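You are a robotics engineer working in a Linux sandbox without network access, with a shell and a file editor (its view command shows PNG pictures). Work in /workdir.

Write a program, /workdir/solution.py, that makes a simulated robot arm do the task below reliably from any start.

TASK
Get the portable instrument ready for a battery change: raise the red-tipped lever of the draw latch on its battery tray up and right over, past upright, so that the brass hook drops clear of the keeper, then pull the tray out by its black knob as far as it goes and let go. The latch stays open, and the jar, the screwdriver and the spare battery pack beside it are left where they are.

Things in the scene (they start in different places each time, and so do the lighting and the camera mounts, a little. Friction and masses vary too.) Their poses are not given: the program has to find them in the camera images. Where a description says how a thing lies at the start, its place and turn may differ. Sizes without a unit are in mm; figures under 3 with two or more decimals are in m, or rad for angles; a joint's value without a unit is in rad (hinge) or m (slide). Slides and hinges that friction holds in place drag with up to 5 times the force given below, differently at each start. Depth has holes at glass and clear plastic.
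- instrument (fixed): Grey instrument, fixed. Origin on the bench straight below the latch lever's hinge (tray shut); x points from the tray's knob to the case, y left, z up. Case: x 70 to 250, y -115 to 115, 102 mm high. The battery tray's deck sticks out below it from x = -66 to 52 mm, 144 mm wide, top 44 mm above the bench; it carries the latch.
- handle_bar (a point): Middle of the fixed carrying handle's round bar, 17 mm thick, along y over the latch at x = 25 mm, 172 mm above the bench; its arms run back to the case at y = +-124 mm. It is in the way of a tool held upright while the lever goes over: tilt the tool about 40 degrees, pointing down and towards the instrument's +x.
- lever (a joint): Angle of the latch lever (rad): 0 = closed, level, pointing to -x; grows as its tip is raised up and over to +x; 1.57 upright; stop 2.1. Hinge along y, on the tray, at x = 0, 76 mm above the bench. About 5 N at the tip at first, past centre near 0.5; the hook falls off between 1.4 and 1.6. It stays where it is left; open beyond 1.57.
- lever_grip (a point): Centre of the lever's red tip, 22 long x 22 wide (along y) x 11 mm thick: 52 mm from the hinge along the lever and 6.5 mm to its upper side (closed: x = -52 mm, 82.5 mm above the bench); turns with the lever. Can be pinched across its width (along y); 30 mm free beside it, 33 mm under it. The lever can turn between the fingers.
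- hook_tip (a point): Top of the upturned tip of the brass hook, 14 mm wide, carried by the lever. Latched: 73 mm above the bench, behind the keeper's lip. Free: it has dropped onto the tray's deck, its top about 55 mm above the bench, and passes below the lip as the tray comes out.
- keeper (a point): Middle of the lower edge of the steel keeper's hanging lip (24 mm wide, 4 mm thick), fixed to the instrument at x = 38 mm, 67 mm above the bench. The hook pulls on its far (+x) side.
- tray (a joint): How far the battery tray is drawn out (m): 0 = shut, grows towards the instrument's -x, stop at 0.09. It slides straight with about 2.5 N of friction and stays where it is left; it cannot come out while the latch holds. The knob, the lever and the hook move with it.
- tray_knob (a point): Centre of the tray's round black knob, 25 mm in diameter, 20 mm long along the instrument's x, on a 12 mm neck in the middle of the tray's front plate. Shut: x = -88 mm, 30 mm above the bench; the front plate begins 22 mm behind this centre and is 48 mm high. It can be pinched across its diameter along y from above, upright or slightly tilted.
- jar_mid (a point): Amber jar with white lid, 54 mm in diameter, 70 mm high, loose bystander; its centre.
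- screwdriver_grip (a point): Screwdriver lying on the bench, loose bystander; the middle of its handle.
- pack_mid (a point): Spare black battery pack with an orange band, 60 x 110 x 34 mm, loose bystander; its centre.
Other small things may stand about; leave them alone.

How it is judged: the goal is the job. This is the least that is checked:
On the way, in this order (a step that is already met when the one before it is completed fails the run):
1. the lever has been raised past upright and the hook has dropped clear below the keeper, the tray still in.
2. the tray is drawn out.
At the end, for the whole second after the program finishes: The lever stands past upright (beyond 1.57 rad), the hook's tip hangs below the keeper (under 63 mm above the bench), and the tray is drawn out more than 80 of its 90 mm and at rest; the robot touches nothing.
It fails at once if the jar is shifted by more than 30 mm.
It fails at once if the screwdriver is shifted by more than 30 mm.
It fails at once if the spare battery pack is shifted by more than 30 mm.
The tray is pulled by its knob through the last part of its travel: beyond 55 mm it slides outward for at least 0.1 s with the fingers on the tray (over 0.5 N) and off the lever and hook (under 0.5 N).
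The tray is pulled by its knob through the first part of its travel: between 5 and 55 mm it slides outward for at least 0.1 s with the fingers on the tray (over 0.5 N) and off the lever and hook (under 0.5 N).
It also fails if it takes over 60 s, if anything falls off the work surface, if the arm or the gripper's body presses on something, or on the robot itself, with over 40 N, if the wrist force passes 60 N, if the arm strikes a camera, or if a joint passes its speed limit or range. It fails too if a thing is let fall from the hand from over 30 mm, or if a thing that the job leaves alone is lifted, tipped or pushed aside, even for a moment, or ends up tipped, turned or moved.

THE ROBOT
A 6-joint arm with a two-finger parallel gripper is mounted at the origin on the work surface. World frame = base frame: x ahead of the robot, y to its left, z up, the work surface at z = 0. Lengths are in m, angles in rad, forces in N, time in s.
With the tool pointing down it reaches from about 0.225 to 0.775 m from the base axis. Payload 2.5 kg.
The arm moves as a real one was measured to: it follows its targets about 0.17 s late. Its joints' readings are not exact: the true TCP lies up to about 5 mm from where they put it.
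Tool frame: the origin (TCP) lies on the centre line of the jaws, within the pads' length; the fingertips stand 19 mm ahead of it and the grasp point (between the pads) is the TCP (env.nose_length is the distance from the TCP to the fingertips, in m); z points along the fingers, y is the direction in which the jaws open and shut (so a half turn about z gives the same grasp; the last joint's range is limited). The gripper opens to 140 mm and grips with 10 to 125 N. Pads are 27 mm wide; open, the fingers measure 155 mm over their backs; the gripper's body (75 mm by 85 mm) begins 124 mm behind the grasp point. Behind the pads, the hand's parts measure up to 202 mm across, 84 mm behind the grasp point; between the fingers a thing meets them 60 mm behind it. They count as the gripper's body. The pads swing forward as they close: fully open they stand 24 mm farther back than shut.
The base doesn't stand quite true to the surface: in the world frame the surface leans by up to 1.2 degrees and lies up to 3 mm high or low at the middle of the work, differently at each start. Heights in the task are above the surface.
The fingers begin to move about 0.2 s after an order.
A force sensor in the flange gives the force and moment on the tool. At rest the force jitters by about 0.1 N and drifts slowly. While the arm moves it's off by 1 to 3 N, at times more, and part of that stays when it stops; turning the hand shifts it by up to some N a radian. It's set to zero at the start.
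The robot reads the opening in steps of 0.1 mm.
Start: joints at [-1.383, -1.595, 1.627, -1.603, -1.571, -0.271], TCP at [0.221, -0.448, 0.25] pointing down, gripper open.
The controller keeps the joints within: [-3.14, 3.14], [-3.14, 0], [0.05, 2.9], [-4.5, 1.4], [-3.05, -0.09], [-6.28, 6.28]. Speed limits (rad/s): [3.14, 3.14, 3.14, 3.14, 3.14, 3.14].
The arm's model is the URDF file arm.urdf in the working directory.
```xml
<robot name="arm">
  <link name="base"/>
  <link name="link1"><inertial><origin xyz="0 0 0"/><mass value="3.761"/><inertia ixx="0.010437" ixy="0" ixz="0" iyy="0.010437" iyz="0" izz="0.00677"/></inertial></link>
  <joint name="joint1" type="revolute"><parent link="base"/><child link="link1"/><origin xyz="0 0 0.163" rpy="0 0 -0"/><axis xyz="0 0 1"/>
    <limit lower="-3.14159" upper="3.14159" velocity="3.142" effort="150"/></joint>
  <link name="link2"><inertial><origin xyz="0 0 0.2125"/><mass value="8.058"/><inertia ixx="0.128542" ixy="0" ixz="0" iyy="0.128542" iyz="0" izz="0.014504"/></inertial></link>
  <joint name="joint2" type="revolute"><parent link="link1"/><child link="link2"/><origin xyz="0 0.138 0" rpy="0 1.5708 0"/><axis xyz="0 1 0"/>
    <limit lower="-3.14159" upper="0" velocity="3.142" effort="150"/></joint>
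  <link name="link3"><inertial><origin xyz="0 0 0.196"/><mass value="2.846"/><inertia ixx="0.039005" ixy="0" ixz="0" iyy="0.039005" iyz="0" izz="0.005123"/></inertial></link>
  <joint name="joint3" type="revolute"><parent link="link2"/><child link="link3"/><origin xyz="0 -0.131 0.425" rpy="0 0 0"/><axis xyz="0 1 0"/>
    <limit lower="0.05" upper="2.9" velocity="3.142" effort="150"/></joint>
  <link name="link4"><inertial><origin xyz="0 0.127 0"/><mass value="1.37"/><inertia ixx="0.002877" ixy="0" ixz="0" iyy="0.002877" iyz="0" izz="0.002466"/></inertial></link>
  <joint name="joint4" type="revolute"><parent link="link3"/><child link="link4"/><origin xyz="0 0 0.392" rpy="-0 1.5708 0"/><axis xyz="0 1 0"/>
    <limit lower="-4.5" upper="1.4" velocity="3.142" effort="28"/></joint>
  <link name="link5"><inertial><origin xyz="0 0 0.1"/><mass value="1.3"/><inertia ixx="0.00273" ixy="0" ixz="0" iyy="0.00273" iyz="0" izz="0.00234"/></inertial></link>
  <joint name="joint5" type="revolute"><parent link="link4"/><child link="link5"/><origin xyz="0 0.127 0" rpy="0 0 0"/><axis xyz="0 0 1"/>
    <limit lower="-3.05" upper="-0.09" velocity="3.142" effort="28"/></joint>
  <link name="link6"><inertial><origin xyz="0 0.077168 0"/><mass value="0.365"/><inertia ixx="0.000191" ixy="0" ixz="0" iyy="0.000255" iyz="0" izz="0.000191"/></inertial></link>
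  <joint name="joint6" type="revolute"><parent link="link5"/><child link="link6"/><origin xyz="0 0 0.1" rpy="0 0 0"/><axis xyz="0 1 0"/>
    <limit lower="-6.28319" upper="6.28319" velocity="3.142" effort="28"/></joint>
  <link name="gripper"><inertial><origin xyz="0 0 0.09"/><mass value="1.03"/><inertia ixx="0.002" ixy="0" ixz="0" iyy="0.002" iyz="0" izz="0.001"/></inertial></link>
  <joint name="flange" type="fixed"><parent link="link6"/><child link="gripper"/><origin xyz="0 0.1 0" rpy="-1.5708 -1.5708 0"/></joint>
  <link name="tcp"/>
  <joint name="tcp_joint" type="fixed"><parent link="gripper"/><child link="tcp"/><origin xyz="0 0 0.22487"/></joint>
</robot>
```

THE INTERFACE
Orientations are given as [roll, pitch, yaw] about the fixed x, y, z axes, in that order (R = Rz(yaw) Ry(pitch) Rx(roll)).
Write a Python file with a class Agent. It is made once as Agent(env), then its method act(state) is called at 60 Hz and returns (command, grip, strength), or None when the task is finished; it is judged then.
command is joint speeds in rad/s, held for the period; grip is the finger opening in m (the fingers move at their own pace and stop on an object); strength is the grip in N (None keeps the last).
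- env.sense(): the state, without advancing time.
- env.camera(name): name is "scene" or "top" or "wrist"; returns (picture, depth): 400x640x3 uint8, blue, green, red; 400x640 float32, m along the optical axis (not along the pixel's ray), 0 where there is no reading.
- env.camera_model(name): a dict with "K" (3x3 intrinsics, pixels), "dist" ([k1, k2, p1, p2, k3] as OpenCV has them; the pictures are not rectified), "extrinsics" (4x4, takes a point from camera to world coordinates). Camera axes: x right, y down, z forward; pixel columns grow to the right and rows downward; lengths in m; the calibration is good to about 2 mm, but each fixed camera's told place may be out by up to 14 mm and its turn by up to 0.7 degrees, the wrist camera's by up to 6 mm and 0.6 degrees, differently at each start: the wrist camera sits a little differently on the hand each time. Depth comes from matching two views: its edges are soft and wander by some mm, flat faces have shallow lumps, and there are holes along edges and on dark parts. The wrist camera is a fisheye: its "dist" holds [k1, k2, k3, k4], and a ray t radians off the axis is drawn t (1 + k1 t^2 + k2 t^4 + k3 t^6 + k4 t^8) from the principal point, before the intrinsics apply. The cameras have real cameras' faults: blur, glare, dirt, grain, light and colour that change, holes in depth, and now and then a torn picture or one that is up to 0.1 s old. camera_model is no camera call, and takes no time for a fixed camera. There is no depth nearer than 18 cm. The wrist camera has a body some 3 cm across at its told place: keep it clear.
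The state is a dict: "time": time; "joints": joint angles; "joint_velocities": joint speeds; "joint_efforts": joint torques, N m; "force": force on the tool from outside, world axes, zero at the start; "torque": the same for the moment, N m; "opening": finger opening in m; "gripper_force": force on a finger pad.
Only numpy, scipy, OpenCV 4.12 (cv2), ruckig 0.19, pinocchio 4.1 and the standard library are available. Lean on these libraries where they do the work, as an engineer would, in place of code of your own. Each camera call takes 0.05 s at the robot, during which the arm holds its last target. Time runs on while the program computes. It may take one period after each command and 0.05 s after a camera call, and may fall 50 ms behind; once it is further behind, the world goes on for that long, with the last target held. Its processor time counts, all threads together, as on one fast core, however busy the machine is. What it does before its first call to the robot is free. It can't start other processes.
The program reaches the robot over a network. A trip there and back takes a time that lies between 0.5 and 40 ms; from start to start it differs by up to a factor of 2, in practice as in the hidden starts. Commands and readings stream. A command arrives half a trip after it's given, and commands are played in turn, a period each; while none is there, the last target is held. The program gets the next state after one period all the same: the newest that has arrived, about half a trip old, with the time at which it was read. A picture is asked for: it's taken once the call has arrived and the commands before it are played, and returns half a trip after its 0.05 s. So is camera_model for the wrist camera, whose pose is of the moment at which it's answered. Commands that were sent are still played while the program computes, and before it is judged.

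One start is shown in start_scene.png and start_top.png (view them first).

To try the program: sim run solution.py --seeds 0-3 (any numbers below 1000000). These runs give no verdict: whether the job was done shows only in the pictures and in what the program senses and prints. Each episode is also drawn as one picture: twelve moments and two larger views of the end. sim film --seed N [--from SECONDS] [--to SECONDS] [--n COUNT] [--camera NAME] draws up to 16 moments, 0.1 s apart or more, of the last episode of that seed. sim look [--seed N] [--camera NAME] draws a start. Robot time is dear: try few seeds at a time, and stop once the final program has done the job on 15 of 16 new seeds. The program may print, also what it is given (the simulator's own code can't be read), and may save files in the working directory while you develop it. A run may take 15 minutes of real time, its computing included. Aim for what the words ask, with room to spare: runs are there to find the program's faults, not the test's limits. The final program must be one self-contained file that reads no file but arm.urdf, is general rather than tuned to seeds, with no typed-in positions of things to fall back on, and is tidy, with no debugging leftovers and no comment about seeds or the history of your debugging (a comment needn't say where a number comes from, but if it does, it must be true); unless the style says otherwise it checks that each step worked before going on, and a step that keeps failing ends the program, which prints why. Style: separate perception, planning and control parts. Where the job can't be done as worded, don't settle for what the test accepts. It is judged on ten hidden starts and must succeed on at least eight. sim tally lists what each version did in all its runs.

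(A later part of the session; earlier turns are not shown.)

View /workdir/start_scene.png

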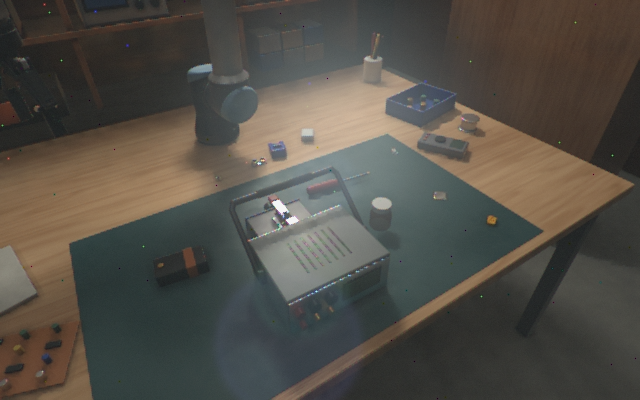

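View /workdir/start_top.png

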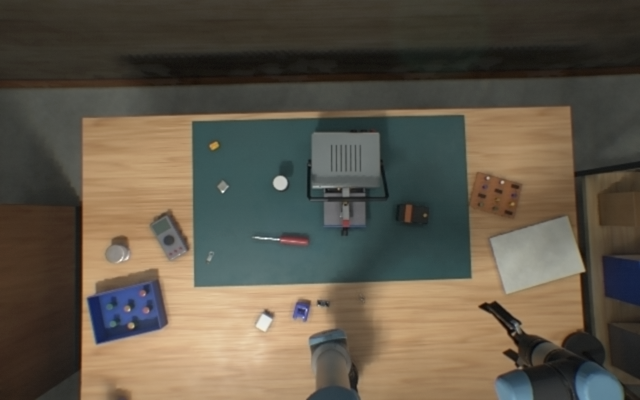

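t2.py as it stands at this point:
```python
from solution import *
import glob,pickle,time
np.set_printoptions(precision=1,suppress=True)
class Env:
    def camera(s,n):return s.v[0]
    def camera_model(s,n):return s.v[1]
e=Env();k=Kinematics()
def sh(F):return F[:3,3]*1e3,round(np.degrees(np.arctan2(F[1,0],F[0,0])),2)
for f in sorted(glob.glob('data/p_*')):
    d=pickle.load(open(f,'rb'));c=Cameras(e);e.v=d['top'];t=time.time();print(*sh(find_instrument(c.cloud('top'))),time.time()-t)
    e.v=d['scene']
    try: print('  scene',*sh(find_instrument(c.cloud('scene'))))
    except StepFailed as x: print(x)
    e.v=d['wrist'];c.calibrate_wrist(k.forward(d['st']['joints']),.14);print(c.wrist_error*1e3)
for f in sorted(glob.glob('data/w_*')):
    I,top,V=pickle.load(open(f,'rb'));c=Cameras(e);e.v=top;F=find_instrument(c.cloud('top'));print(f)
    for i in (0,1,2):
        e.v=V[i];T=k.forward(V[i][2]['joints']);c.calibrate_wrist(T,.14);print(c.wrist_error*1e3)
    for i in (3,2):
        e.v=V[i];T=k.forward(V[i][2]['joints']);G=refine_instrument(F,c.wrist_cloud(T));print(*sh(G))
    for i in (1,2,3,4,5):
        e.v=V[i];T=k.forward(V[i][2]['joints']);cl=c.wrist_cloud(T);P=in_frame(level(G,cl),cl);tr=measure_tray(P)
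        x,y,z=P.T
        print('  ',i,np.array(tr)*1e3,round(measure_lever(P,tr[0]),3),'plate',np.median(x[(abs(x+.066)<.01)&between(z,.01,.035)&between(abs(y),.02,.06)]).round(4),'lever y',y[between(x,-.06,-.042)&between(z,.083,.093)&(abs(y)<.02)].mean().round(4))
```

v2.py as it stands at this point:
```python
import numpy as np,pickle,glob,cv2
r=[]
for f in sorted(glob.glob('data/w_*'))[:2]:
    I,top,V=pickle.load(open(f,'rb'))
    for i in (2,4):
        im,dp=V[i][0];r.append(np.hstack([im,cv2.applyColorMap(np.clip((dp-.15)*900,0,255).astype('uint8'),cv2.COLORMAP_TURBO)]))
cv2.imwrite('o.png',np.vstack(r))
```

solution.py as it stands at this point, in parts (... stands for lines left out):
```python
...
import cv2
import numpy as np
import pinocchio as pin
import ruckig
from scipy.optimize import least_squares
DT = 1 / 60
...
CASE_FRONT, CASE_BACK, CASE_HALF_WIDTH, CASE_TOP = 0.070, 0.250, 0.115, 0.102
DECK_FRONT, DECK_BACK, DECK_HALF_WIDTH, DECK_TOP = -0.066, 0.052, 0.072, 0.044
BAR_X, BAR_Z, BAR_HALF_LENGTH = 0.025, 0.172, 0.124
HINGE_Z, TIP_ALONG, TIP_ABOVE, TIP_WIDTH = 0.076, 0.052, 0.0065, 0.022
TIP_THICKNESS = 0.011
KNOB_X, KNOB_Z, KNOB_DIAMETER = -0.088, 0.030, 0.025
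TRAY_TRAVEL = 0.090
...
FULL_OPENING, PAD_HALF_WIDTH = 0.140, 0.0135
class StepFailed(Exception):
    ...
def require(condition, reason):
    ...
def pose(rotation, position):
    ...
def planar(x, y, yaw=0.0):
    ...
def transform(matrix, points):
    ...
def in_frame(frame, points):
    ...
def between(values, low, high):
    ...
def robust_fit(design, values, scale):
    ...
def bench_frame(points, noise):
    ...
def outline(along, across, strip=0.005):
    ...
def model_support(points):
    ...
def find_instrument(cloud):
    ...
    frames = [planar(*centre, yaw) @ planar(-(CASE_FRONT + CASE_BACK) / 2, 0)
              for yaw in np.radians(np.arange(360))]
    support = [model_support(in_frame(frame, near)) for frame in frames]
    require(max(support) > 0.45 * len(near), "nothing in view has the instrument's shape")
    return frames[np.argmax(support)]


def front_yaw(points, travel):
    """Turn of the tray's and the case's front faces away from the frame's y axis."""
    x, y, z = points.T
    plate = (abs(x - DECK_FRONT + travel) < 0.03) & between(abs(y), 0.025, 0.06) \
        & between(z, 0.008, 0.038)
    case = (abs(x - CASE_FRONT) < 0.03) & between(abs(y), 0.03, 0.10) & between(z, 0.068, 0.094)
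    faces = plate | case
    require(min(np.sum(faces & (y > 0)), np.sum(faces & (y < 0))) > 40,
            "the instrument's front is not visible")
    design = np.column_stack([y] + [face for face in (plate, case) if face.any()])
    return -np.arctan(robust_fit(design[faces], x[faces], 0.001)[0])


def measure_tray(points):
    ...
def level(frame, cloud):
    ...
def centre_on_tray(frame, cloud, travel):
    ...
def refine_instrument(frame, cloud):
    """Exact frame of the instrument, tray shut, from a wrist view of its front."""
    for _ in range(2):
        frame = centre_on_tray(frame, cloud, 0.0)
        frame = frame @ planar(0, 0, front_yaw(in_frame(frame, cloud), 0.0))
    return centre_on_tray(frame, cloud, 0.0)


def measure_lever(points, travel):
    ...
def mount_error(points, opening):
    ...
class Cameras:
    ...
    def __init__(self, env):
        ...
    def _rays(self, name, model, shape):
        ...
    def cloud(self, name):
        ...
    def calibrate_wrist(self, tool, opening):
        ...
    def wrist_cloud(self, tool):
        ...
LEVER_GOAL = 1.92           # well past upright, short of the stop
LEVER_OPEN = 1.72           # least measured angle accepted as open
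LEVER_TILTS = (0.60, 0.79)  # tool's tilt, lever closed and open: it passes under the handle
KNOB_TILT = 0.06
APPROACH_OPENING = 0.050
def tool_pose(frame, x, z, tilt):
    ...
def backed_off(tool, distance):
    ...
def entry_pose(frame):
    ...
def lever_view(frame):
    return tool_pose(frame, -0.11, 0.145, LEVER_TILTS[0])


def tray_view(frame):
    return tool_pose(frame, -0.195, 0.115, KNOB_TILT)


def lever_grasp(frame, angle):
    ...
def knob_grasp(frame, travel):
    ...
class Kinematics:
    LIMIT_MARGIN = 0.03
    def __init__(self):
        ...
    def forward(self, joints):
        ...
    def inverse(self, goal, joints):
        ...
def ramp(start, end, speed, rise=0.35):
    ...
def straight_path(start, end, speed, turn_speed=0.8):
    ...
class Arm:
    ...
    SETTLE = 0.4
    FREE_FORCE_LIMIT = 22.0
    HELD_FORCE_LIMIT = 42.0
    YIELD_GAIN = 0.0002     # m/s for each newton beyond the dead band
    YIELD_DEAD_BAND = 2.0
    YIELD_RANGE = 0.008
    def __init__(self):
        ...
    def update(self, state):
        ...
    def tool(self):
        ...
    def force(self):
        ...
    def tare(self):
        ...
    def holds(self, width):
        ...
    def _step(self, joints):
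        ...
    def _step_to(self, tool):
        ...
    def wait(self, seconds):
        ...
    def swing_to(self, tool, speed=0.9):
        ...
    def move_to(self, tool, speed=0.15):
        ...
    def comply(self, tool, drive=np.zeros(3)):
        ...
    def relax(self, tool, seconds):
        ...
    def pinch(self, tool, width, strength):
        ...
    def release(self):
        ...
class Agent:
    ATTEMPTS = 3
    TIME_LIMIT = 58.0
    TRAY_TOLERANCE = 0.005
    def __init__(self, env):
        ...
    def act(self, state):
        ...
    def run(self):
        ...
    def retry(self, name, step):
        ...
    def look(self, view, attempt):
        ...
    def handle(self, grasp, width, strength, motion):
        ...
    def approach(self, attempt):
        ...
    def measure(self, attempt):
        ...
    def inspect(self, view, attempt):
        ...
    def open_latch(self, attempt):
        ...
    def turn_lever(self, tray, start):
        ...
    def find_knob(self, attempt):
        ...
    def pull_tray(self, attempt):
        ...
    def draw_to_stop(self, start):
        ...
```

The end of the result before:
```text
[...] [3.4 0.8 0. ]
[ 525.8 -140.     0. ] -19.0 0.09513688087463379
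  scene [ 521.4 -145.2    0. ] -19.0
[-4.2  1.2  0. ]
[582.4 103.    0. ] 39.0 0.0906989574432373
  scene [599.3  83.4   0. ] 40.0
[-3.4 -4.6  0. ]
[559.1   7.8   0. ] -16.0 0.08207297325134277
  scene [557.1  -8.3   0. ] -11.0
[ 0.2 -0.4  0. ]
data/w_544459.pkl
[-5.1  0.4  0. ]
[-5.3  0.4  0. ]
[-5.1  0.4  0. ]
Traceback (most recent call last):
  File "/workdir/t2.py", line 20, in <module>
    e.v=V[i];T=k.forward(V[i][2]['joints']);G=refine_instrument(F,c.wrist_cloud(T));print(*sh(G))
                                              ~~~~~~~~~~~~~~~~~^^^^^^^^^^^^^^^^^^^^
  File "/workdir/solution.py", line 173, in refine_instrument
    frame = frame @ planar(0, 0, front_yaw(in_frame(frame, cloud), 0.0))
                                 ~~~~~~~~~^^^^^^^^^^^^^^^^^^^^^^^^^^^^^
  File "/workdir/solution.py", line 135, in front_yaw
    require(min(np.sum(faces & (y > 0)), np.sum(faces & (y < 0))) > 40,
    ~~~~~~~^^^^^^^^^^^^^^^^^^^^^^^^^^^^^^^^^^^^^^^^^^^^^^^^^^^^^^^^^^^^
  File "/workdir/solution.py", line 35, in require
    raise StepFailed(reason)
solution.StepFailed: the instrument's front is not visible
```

```bash
cd /workdir; sed -i 's/for i in (3,2):/for i in (2,):/' t2.py; python3 t2.py | tail -42; sed -i 's/for i in (2,4)/for i in (1,3)/; s/\[:2\]:/[:1]:/' v2.py; python3 v2.py
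```

View /workdir/o.png

```text
  scene [557.1  -8.3   0. ] -11.0
[ 0.2 -0.4  0. ]
data/w_544459.pkl
[-5.1  0.4  0. ]
[-5.3  0.4  0. ]
[-5.1  0.4  0. ]
[597.8 -70.7   1.2] 4.43
   1 [-2.   0.6] -0.021 plate -0.065 lever y 0.0
   2 [-0.  0.] -0.022 plate -0.0657 lever y -0.0006
   3 [-34.8   0.1] -0.1 plate -0.066 lever y -0.0001
   4 [-1.2  1.5] -0.023 plate -0.0649 lever y 0.0016
   5 [-1.   2.2] -0.024 plate -0.0656 lever y 0.0016
data/w_551225.pkl
[-0.8 -0.4  0. ]
[-0.7 -0.4  0. ]
[-0.8 -0.4  0. ]
[572.1  15.2   2.7] 15.97
   1 [-3.7  2. ] -0.019 plate -0.0634 lever y 0.0019
   2 [-0.  0.] -0.025 plate -0.0658 lever y -0.0005
   3 [-31.3   0.3] -0.095 plate -0.0654 lever y -0.0002
   4 [-3.6  2.4] -0.023 plate -0.0629 lever y 0.0022
   5 [-3.4  2.9] -0.022 plate -0.0628 lever y 0.0025
data/w_555064.pkl
[-4.2  1.4  0. ]
[-4.   1.2  0. ]
[-4.1  1.2  0. ]
[ 528.1 -144.8    7.9] -16.95
   1 [-2.9  3.9] -0.025 plate -0.0641 lever y 0.003
   2 [-0.  0.] -0.029 plate -0.0662 lever y 0.0004
   3 [-3.7 -0.9] -0.035 plate -0.066 lever y 0.0
   4 [-3.4  2.6] -0.027 plate -0.0637 lever y 0.0022
   5 [-2.4  3.2] -0.03 plate -0.0639 lever y 0.0029
data/w_564839.pkl
[-3.4 -4.5  0. ]
[-3.4 -4.6  0. ]
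[-3.4 -4.6  0. ]
[594.7  87.9   5.1] 38.95
   1 [-3.1  2.1] -0.022 plate -0.0645 lever y 0.0017
   2 [-0.  0.] -0.017 plate -0.0658 lever y 0.0002
   3 [-0.1  0.1] -0.019 plate -0.0653 lever y 0.0012
   4 [-3.   2.4] -0.023 plate -0.0637 lever y 0.002
   5 [-2.2  2.6] -0.022 plate -0.0642 lever y 0.002
```

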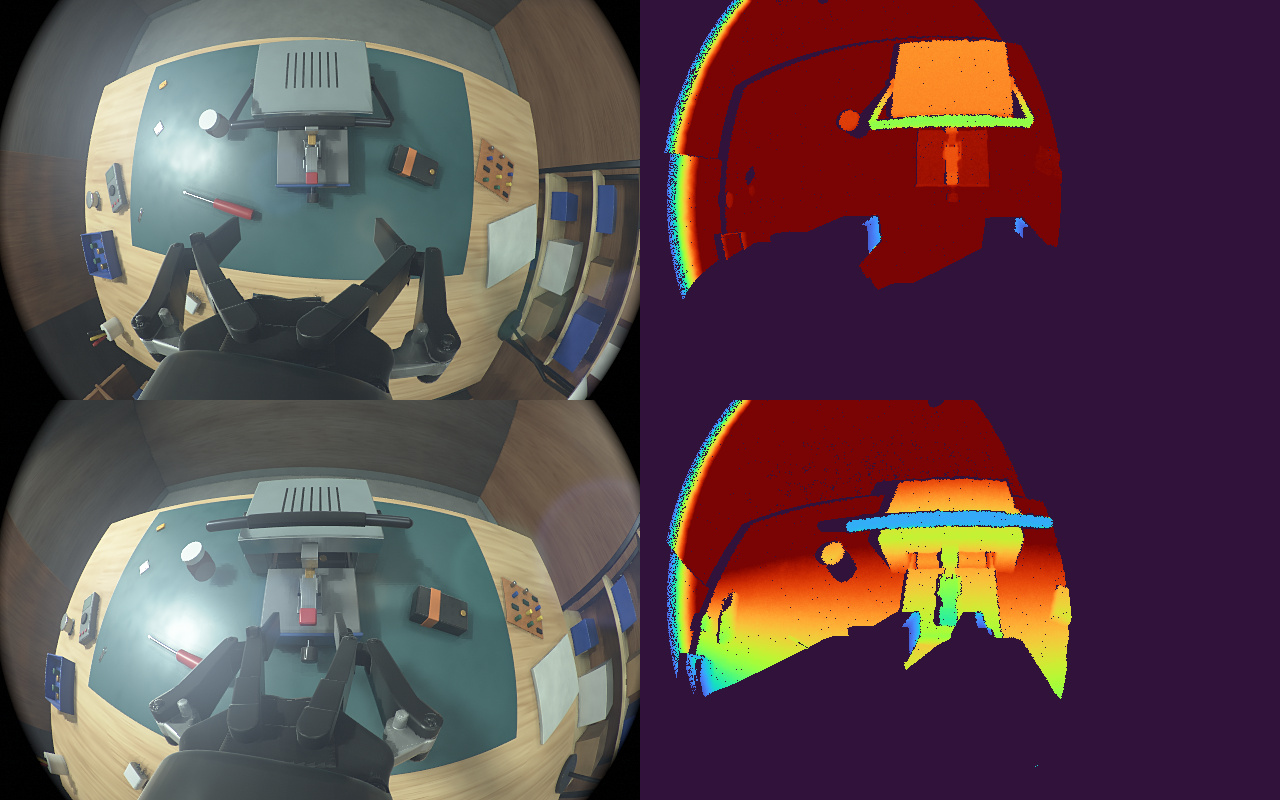

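```bash
cd /workdir; python3 - <<'E'
s=open('solution.py').read()
s=s.replace('''    return tool_pose(frame, -0.11, 0.145, LEVER_TILTS[0])''','''    """Shows the front faces and the lever, with the deck's edge ahead of the fingertips."""
    return tool_pose(frame, -0.13, 0.145, 0.45)''')
s=s.replace('''    return tool_pose(frame, -0.195''','''    """Shows the deck's edge over the whole of the tray's travel."""
    return tool_pose(frame, -0.195''')
s=s.replace("front_yaw(points, travel)","front_yaw(points)").replace("DECK_FRONT + travel) < 0.03) & between(abs(y), 0.025, 0.06) \\\n        & between","DECK_FRONT) < 0.03) & between(abs(y), 0.025, 0.06) & between").replace("front_yaw(in_frame(frame, cloud), 0.0)","front_yaw(in_frame(frame, cloud))")
open('solution.py','w').write(s)
E
cat > dbg_tail.py <<'E'

import pickle
_A=Agent
class Rec:
    def __init__(s,e):s.e=e;s.log=[]
    def camera(s,n): s.l=s.e.camera(n);return s.l
    def camera_model(s,n): m=s.e.camera_model(n);s.log.append((n,s.l,m));return m
class Agent(_A):
    def __init__(s,env):
        s.rec=Rec(env);super().__init__(s.rec);s.n=0
        c=s.arm.comply
        def cc(*a):
            s.n+=1
            if s.n%15==0:
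                R=s.frame[:3,:3].T;st=s.arm.state
                print('%.2f'%st['time'],(in_frame(s.frame,s.arm.kinematics.forward(st['joints'])[:3,3])*1e3).round(1),'F',(R@s.arm.force).round(1),'give',(R@s.arm.give*1e3).round(1),'%.1f %.0f'%(st['opening']*1e3,st['gripper_force']))
            return c(*a)
        s.arm.comply=cc;np.set_printoptions(suppress=True)
    def act(s,st):
        r=super().act(st)
        if r is None: pickle.dump((s.frame,s.cameras.wrist_error,s.rec.log),open('data/r_%d.pkl'%int(s.rec.log[0][2]['extrinsics'][0][3]*1e6),'wb'))
        return r
E
cat solution.py dbg_tail.py > dbg.py; sim run dbg.py --seeds 0-1
```

```text
seed 0: ran (36.48 s, 0.1 s of it while the program computed)
  peaks (forces smoothed over 0.04 s; joint_speed as a share of its limit): {'wrist_N': 30.26, 'joint_speed': 0.3}
  printed:
     4.5 s: lever at -0.03 rad, tray out -0 mm
    7.26 [-53.8  -0.   83.6] F [-0.2 -0.   0. ] give [0. 0. 0.] 46.0 0
    7.51 [-53.9  -1.2  83.7] F [-4.2 -8.3  2.5] give [-0.1 -0.2  0.1] 21.5 13
    7.76 [-53.9  -1.3  83.8] F [ 1.3 -7.2 -1.4] give [-0.2 -0.5  0.1] 21.4 12
    8.01 [-53.9  -1.4  83.8] F [ 0.7 -6.  -0.5] give [-0.1 -0.7  0. ] 21.4 12
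    8.26 [-54.   -1.5  83.8] F [-3.1 -4.5  2.9] give [-0.2 -0.9  0.2] 20.5 31
    8.51 [-54.   -1.5  83.8] F [ 1.9 -4.1 -1.1] give [-0.2 -1.   0.2] 20.5 31
    8.76 [-54.   -1.6  83.8] F [ 1.  -3.5 -0.3] give [-0.2 -1.1  0.2] 20.5 31
    9.01 [-54.1  -1.6  84. ] F [ 4.4 -3.6 -4.1] give [-0.2 -1.2  0.1] 20.5 30
    9.26 [-53.9  -1.6  85.7] F [ 12.3  -4.4 -13.3] give [ 0.2 -1.4  0.1] 20.5 29
    9.51 [-53.1  -1.7  89.5] F [  3.7  -3.8 -13.5] give [ 0.7 -1.6 -0. ] 20.5 30
    9.76 [-51.6  -1.8  94.2] F [ -6.8  -3.7 -10.5] give [ 0.8 -1.7 -0.1] 20.5 31
    10.01 [-49.4  -1.9  99.5] F [-13.5  -3.   -7.6] give [ 0.7 -1.8 -0. ] 20.5 31
    10.26 [-46.5  -1.9 104.9] F [-14.   -2.4  -5.6] give [ 0.5 -1.9  0.2] 20.5 31
    10.51 [-43.1  -2.  110. ] F [-13.6  -1.7  -3.5] give [ 0.3 -1.9  0.3] 20.5 32
    10.76 [-39.1  -2.1 114.8] F [-13.8  -2.2  -0.6] give [ 0.1 -2.   0.5] 20.5 32
    11.01 [-34.6  -2.2 119.2] F [-12.5  -1.7  -0.5] give [-0.1 -2.1  0.8] 20.5 32
    11.26 [-29.8  -2.3 123. ] F [-12.   -2.2   0.7] give [-0.2 -2.2  1. ] 20.5 32
    11.51 [-24.5  -2.5 126.3] F [-10.5  -1.9   1.5] give [-0.3 -2.2  1.1] 20.5 32
    11.76 [-18.9  -2.6 128.9] F [-9.7 -2.6  4.7] give [-0.4 -2.3  1.3] 20.5 33
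    12.01 [-13.2  -2.7 130.9] F [-9.  -2.5  5. ] give [-0.4 -2.4  1.6] 20.5 33
    12.26 [ -7.3  -2.8 132.3] F [-9.3 -1.8  6.9] give [-0.4 -2.5  1.8] 20.5 33
    12.51 [ -1.3  -2.9 133. ] F [-8.6 -1.7  8.1] give [-0.4 -2.5  2.1] 20.5 33
    12.76 [  4.7  -3.1 133. ] F [-8.2 -2.6  9.6] give [-0.4 -2.6  2.3] 20.5 34
    13.01 [ 10.6  -3.2 132.4] F [-6.4 -3.4 10.2] give [-0.3 -2.7  2.6] 20.5 34
    13.26 [ 16.3  -3.3 131.1] F [-5.8 -3.2 10.3] give [-0.2 -2.8  2.8] 20.5 34
    13.51 [ 20.5  -3.4 129.8] F [-5.5 -2.5 10.9] give [-0.1 -3.   3.1] 20.5 34
    13.76 [ 22.1  -3.5 129.3] F [-4.  -2.7 10.2] give [ 0.1 -3.1  3.3] 20.5 34
    14.01 [ 22.2  -3.5 129.4] F [-3.  -2.5  8.6] give [-0.1 -3.2  3.7] 20.5 33
    17.5 s: lever at 1.79 rad, tray out 0 mm
    Attempt 1 at pulling the tray failed: the lever's tip is not visible
    21.3 s: lever at 1.80 rad, tray out -0 mm
    24.28 [-89.  -0.  34.] F [0.1 0.1 0.1] give [0. 0. 0.] 50.0 0
    24.53 [-89.   -1.7  34.3] F [ -2.2 -13.5   2. ] give [-0.  -0.1  0. ] 24.2 11
    24.78 [-89.   -1.9  34.2] F [ -2.  -11.8   1.1] give [-0.1 -0.6  0.1] 24.2 11
    25.03 [-89.   -2.   34.3] F [-0.6 -9.1  0.1] give [-0.2 -1.   0.1] 24.2 11
    25.28 [-89.   -2.1  34.5] F [-4.9 -6.8  8.9] give [-0.2 -1.3  0.2] 21.2 64
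    25.53 [-89.1  -2.2  34.6] F [-0.4 -5.4  1.7] give [-0.4 -1.6  0.5] 21.2 63
    25.78 [-89.1  -2.3  34.6] F [ 1.7 -4.5 -0.7] give [-0.3 -1.7  0.5] 21.2 63
    26.03 [-89.1  -2.3  34.6] F [ 2.1 -3.8 -0.6] give [-0.3 -1.8  0.5] 21.2 63
    26.28 [-89.8  -2.3  34.7] F [ 11.4  -3.7 -10. ] give [-0.3 -2.   0.3] 21.1 62
    26.53 [-94.2  -2.3  34.6] F [12.1 -1.9 -6.3] give [-0.3 -2.1 -0.1] 21.1 62
    26.78 [-100.9   -2.2   34.5] F [12.7 -0.7 -3.9] give [-0.3 -2.1 -0.2] 21.1 63
    27.03 [-108.2   -2.1   34.5] F [12.5  1.2 -1.4] give [-0.3 -2.1 -0.3] 21.1 63
    27.28 [-115.7   -2.    34.6] F [13.1  2.8 -1.4] give [-0.3 -2.1 -0.3] 21.1 63
    27.53 [-123.1   -1.9   34.6] F [12.6  4.1  0.5] give [-0.3 -2.1 -0.3] 21.1 63
    27.78 [-130.6   -1.7   34.6] F [12.2  4.2  0.7] give [-0.3 -2.  -0.3] 21.1 63
    28.03 [-138.1   -1.6   34.6] F [12.5  4.8  1.4] give [-0.3 -1.8 -0.3] 21.1 63
    28.28 [-145.6   -1.4   34.6] F [12.  5.  1.] give [-0.3 -1.7 -0.2] 21.1 63
    28.53 [-153.1   -1.2   34.7] F [12.6  4.6  1.4] give [-0.3 -1.5 -0.2] 21.1 63
    28.78 [-160.5   -1.1   34.7] F [12.2  5.5  1.8] give [-0.3 -1.3 -0.1] 21.1 63
    29.03 [-166.8   -0.9   34.8] F [12.6  5.2  2.6] give [-0.3 -1.2 -0.1] 21.1 63
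    29.28 [-170.    -0.8   34.8] F [12.3  4.   1.3] give [-0.3 -1.  -0. ] 21.1 63
    29.53 [-170.7   -0.8   34.9] F [12.2  3.7  0.9] give [-0.3 -0.9  0. ] 21.1 63
    29.78 [-171.2   -0.8   34.9] F [12.3  3.4  0.4] give [-0.3 -0.9  0. ] 21.1 63
    30.03 [-172.4   -0.7   34.9] F [12.3  3.1  0.4] give [-0.3 -0.8  0. ] 21.1 63
    30.28 [-173.6   -0.7   34.9] F [12.4  3.   0.7] give [-0.3 -0.8  0. ] 21.1 63
    30.53 [-174.9   -0.7   34.9] F [12.9  2.6  0.7] give [-0.3 -0.7  0. ] 21.1 63
    30.78 [-176.1   -0.6   34.9] F [12.3  2.9  1. ] give [-0.3 -0.7  0.1] 21.1 63
    31.03 [-177.4   -0.6   34.9] F [12.4  2.2  0.8] give [-0.3 -0.7  0.1] 21.1 63
    31.28 [-178.6   -0.6   34.9] F [12.9  2.7  0.2] give [-0.3 -0.6  0.1] 21.1 63
    31.53 [-179.7   -0.5   35. ] F [16.6  2.1 -4.2] give [-0.3 -0.6  0.1] 21.1 63
    Felt the tray's stop after 93 mm.
    31.78 [-179.9   -0.5   35. ] F [ 24.8   1.6 -11.4] give [ 0.6 -0.5 -0.4] 21.1 62
    32.03 [-179.6   -0.5   34.7] F [ 5.9  4.  15.8] give [ 1.3 -0.4 -0.3] 21.2 65
    35.0 s: lever at 1.75 rad, tray out 88 mm
    Done: the latch is open and the tray is out.
seed 1: ran (36.76 s, 0.11 s of it while the program computed)
  peaks (forces smoothed over 0.04 s; joint_speed as a share of its limit): {'wrist_N': 20.44, 'joint_speed': 0.29}
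  printed:
     4.9 s: lever at -0.02 rad, tray out 0 mm
    7.58 [-54.3   0.   83.8] F [-0.   0.1  0.1] give [0. 0. 0.] 46.0 0
    7.83 [-54.4  -0.4  83.9] F [ 1.  -3.3 -0.7] give [ 0.  -0.1 -0. ] 21.4 13
    8.08 [-54.4  -0.5  83.9] F [ 0.2 -2.8  0.2] give [ 0.  -0.1 -0. ] 21.4 13
    8.33 [-54.4  -0.5  83.9] F [-0.5 -2.4  0.6] give [ 0.  -0.1 -0. ] 21.4 13
    8.58 [-54.4  -0.5  83.9] F [-2.1 -1.6  1.8] give [-0.  -0.2  0. ] 20.6 31
    8.83 [-54.4  -0.5  83.9] F [-1.1 -1.9  1. ] give [-0.1 -0.2  0.1] 20.6 31
    9.08 [-54.5  -0.5  83.9] F [-0.7 -1.9  0.6] give [-0.1 -0.2  0.1] 20.6 31
    9.33 [-54.4  -0.5  84.1] F [ 2.8 -3.1 -3.3] give [-0.  -0.2  0.1] 20.6 30
    9.58 [-54.3  -0.4  85.9] F [  8.8  -6.1 -12. ] give [ 0.2 -0.4  0. ] 20.6 29
    9.83 [-53.4  -0.5  90. ] F [  1.9  -4.8 -11.7] give [ 0.6 -0.6 -0.1] 20.6 30
    10.08 [-51.8  -0.7  95.1] F [ -4.1  -3.3 -10.2] give [ 0.7 -0.7 -0.1] 20.6 30
    10.33 [-49.6  -0.9 100.4] F [-8.8 -2.2 -7.8] give [ 0.6 -0.8 -0.1] 20.6 31
    10.58 [-46.6  -1.  105.6] F [-10.4  -0.8  -5.9] give [ 0.5 -0.8 -0. ] 20.6 31
    10.83 [-43.2  -1.1 110.6] F [-11.5   0.2  -3.4] give [ 0.4 -0.8  0.1] 20.6 31
    11.08 [-39.2  -1.2 115.2] F [-11.9   0.1  -1.1] give [ 0.3 -0.9  0.2] 20.6 31
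    11.33 [-34.8  -1.3 119.5] F [-11.1  -0.2   0.1] give [ 0.1 -0.9  0.4] 20.6 32
    11.58 [-29.9  -1.4 123.2] F [-11.   -0.9   1.5] give [ 0.  -0.9  0.6] 20.6 32
    11.83 [-24.7  -1.5 126.3] F [-10.7  -1.1   3.2] give [-0.  -0.9  0.8] 20.6 32
    12.08 [-19.2  -1.6 128.9] F [-9.9 -1.8  4.2] give [-0.1 -1.   1. ] 20.6 32
    12.33 [-13.5  -1.7 130.8] F [-9.7 -1.6  6.1] give [-0.2 -1.   1.2] 20.6 33
    12.58 [ -7.6  -1.8 132.1] F [-9.1 -1.1  7.6] give [-0.2 -1.1  1.5] 20.6 33
    12.83 [ -1.7  -1.9 132.7] F [-9.4 -1.7  8.1] give [-0.2 -1.1  1.8] 20.6 33
    13.08 [  4.3  -2.  132.7] F [-9.3 -1.4  9.4] give [-0.1 -1.2  2.1] 20.6 33
    13.33 [ 10.2  -2.1 132. ] F [-7.7 -1.7 10.1] give [-0.  -1.2  2.3] 20.6 33
    13.58 [ 15.8  -2.2 130.7] F [-7.7 -2.  10.6] give [ 0.  -1.3  2.5] 20.6 33
    13.83 [ 19.9  -2.2 129.3] F [-6.1 -2.6 10.1] give [ 0.1 -1.4  2.7] 20.6 33
    14.08 [ 21.4  -2.2 128.7] F [-6.3 -1.8 10.2] give [ 0.2 -1.5  2.9] 20.6 33
    14.33 [ 21.5  -2.3 128.8] F [-4.7 -2.4  7.7] give [-0.  -1.5  3.3] 20.6 33
    17.8 s: lever at 1.81 rad, tray out 1 mm
    Attempt 1 at pulling the tray failed: the lever's tip is not visible
    21.6 s: lever at 1.80 rad, tray out -0 mm
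    24.65 [-88.7   0.   34. ] F [ 0.1 -0.1  0. ] give [0. 0. 0.] 50.0 0
    24.90 [-88.7  -1.   34.3] F [ 0.9 -9.2 -3.8] give [ 0.  -0.1 -0. ] 24.1 14
    25.15 [-88.7  -1.2  34.2] F [-0.  -7.9 -0.8] give [ 0.  -0.4 -0.1] 24.1 14
    25.40 [-88.7  -1.3  34.2] F [-1.1 -5.6  1.9] give [ 0.  -0.6 -0.1] 24.1 15
    25.65 [-88.8  -1.4  34.5] F [-3.4 -2.3  8. ] give [-0.1 -0.8  0.1] 21.3 64
    25.90 [-88.8  -1.3  34.5] F [-0.8 -3.2  3.1] give [-0.2 -0.9  0.3] 21.3 63
    26.15 [-88.8  -1.4  34.6] F [ 0.3 -3.5  1. ] give [-0.2 -1.   0.3] 21.3 63
    26.40 [-88.8  -1.4  34.6] F [ 1.3 -3.4  0.3] give [-0.2 -1.   0.4] 21.3 63
    26.65 [-89.8  -1.4  34.6] F [ 6.6 -4.2 -3.4] give [-0.2 -1.2  0.3] 21.3 63
    26.90 [-94.5  -1.4  34.5] F [ 6.8 -2.3 -1.5] give [-0.2 -1.3  0.2] 21.3 63
    27.15 [-101.5   -1.2   34.5] F [ 6.5 -1.7 -1.1] give [-0.2 -1.3  0.2] 21.3 63
    27.40 [-109.    -1.1   34.5] F [ 7.2  0.5 -0.7] give [-0.2 -1.3  0.2] 21.3 63
    27.65 [-116.4   -1.    34.5] F [ 7.   0.9 -0.1] give [-0.2 -1.3  0.2] 21.3 63
    27.90 [-123.9   -0.9   34.5] F [7.2 2.  0.4] give [-0.2 -1.3  0.2] 21.3 63
    28.15 [-131.4   -0.9   34.5] F [7.8 2.8 1.7] give [-0.2 -1.2  0.2] 21.3 63
    28.40 [-138.8   -0.8   34.5] F [6.9 2.4 2.2] give [-0.2 -1.2  0.3] 21.3 63
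    28.65 [-146.4   -0.7   34.5] F [6.5 3.6 2.1] give [-0.2 -1.1  0.3] 21.3 63
    28.90 [-153.9   -0.5   34.5] F [7.3 4.  1.9] give [-0.2 -1.   0.4] 21.3 63
    29.15 [-161.3   -0.4   34.5] F [7.7 4.1 1.1] give [-0.2 -0.9  0.4] 21.3 63
    29.40 [-167.7   -0.3   34.5] F [6.6 4.4 1. ] give [-0.2 -0.8  0.5] 21.3 63
    29.65 [-170.8   -0.2   34.5] F [6.9 3.  0.6] give [-0.2 -0.7  0.5] 21.3 63
    29.90 [-171.4   -0.2   34.5] F [ 6.7  2.7 -0.1] give [-0.2 -0.6  0.5] 21.3 63
    30.15 [-172.    -0.2   34.5] F [ 6.4  2.7 -0.1] give [-0.2 -0.6  0.5] 21.3 63
    30.40 [-173.1   -0.1   34.5] F [ 7.2  2.9 -0.3] give [-0.2 -0.6  0.5] 21.3 63
    30.65 [-174.4   -0.1   34.5] F [ 7.4  2.6 -0.1] give [-0.2 -0.5  0.5] 21.3 63
    30.90 [-175.6   -0.1   34.5] F [ 7.   2.3 -0.1] give [-0.2 -0.5  0.5] 21.3 63
    31.15 [-176.9   -0.1   34.5] F [ 7.   2.6 -0.4] give [-0.2 -0.5  0.5] 21.3 63
    31.40 [-178.1   -0.    34.5] F [ 6.5  2.3 -0. ] give [-0.2 -0.5  0.5] 21.3 63
    31.65 [-179.4   -0.    34.5] F [6.3 2.8 0.1] give [-0.2 -0.4  0.5] 21.3 63
    Felt the tray's stop after 93 mm.
    31.90 [-179.8    0.    34.6] F [16.7 -0.1 -8.5] give [ 0.  -0.4  0.3] 21.3 62
    32.15 [-179.7    0.    34.5] F [15.3  2.2 -2.5] give [ 0.8 -0.4 -0. ] 21.3 63
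    32.40 [-179.5    0.    34.4] F [8.3 4.7 5.4] give [ 1.3 -0.2  0.1] 21.3 64
    35.3 s: lever at 1.80 rad, tray out 89 mm
    Done: the latch is open and the tray is out.
seed 0 drawn, picture: /workdir/pics/film_12_0.png
seed 1 drawn, picture: /workdir/pics/film_12_1.png
2 run
```

View /workdir/pics/film_12_0.png

```bash
cd /workdir; cat > v4.py <<'E'
from solution import *
import pickle,glob,sys
src=open('v3.py').read();exec(src[src.index('def plot'):src.index('for n,f')])
class Env:
    def camera(s,n):return s.v[1]
    def camera_model(s,n):return s.v[2]
e=Env();c=Cameras(e)
F,err,log=pickle.load(open(sorted(glob.glob('data/r_*'))[int(sys.argv[1])],'rb'));r=[]
for v in log[-4:]:
    e.v=v;im,dp=v[1];P=in_frame(F,c.cloud('wrist'))*1e3;P=P[abs(P[:,1])<8]
    z=lambda a:cv2.resize(a[60:260,210:410],None,fx=2.2,fy=2.2)
    r.append(np.hstack([z(im),z(cv2.applyColorMap(np.clip((dp-.15)*900,0,255).astype('uint8'),cv2.COLORMAP_TURBO)),plot(P[:,0],P[:,2],np.zeros((len(P),3)),(-200,100),(-10,190),2.2)]))
cv2.imwrite('o.png',np.vstack(r))
E
python3 v4.py 0
```

View /workdir/o.png

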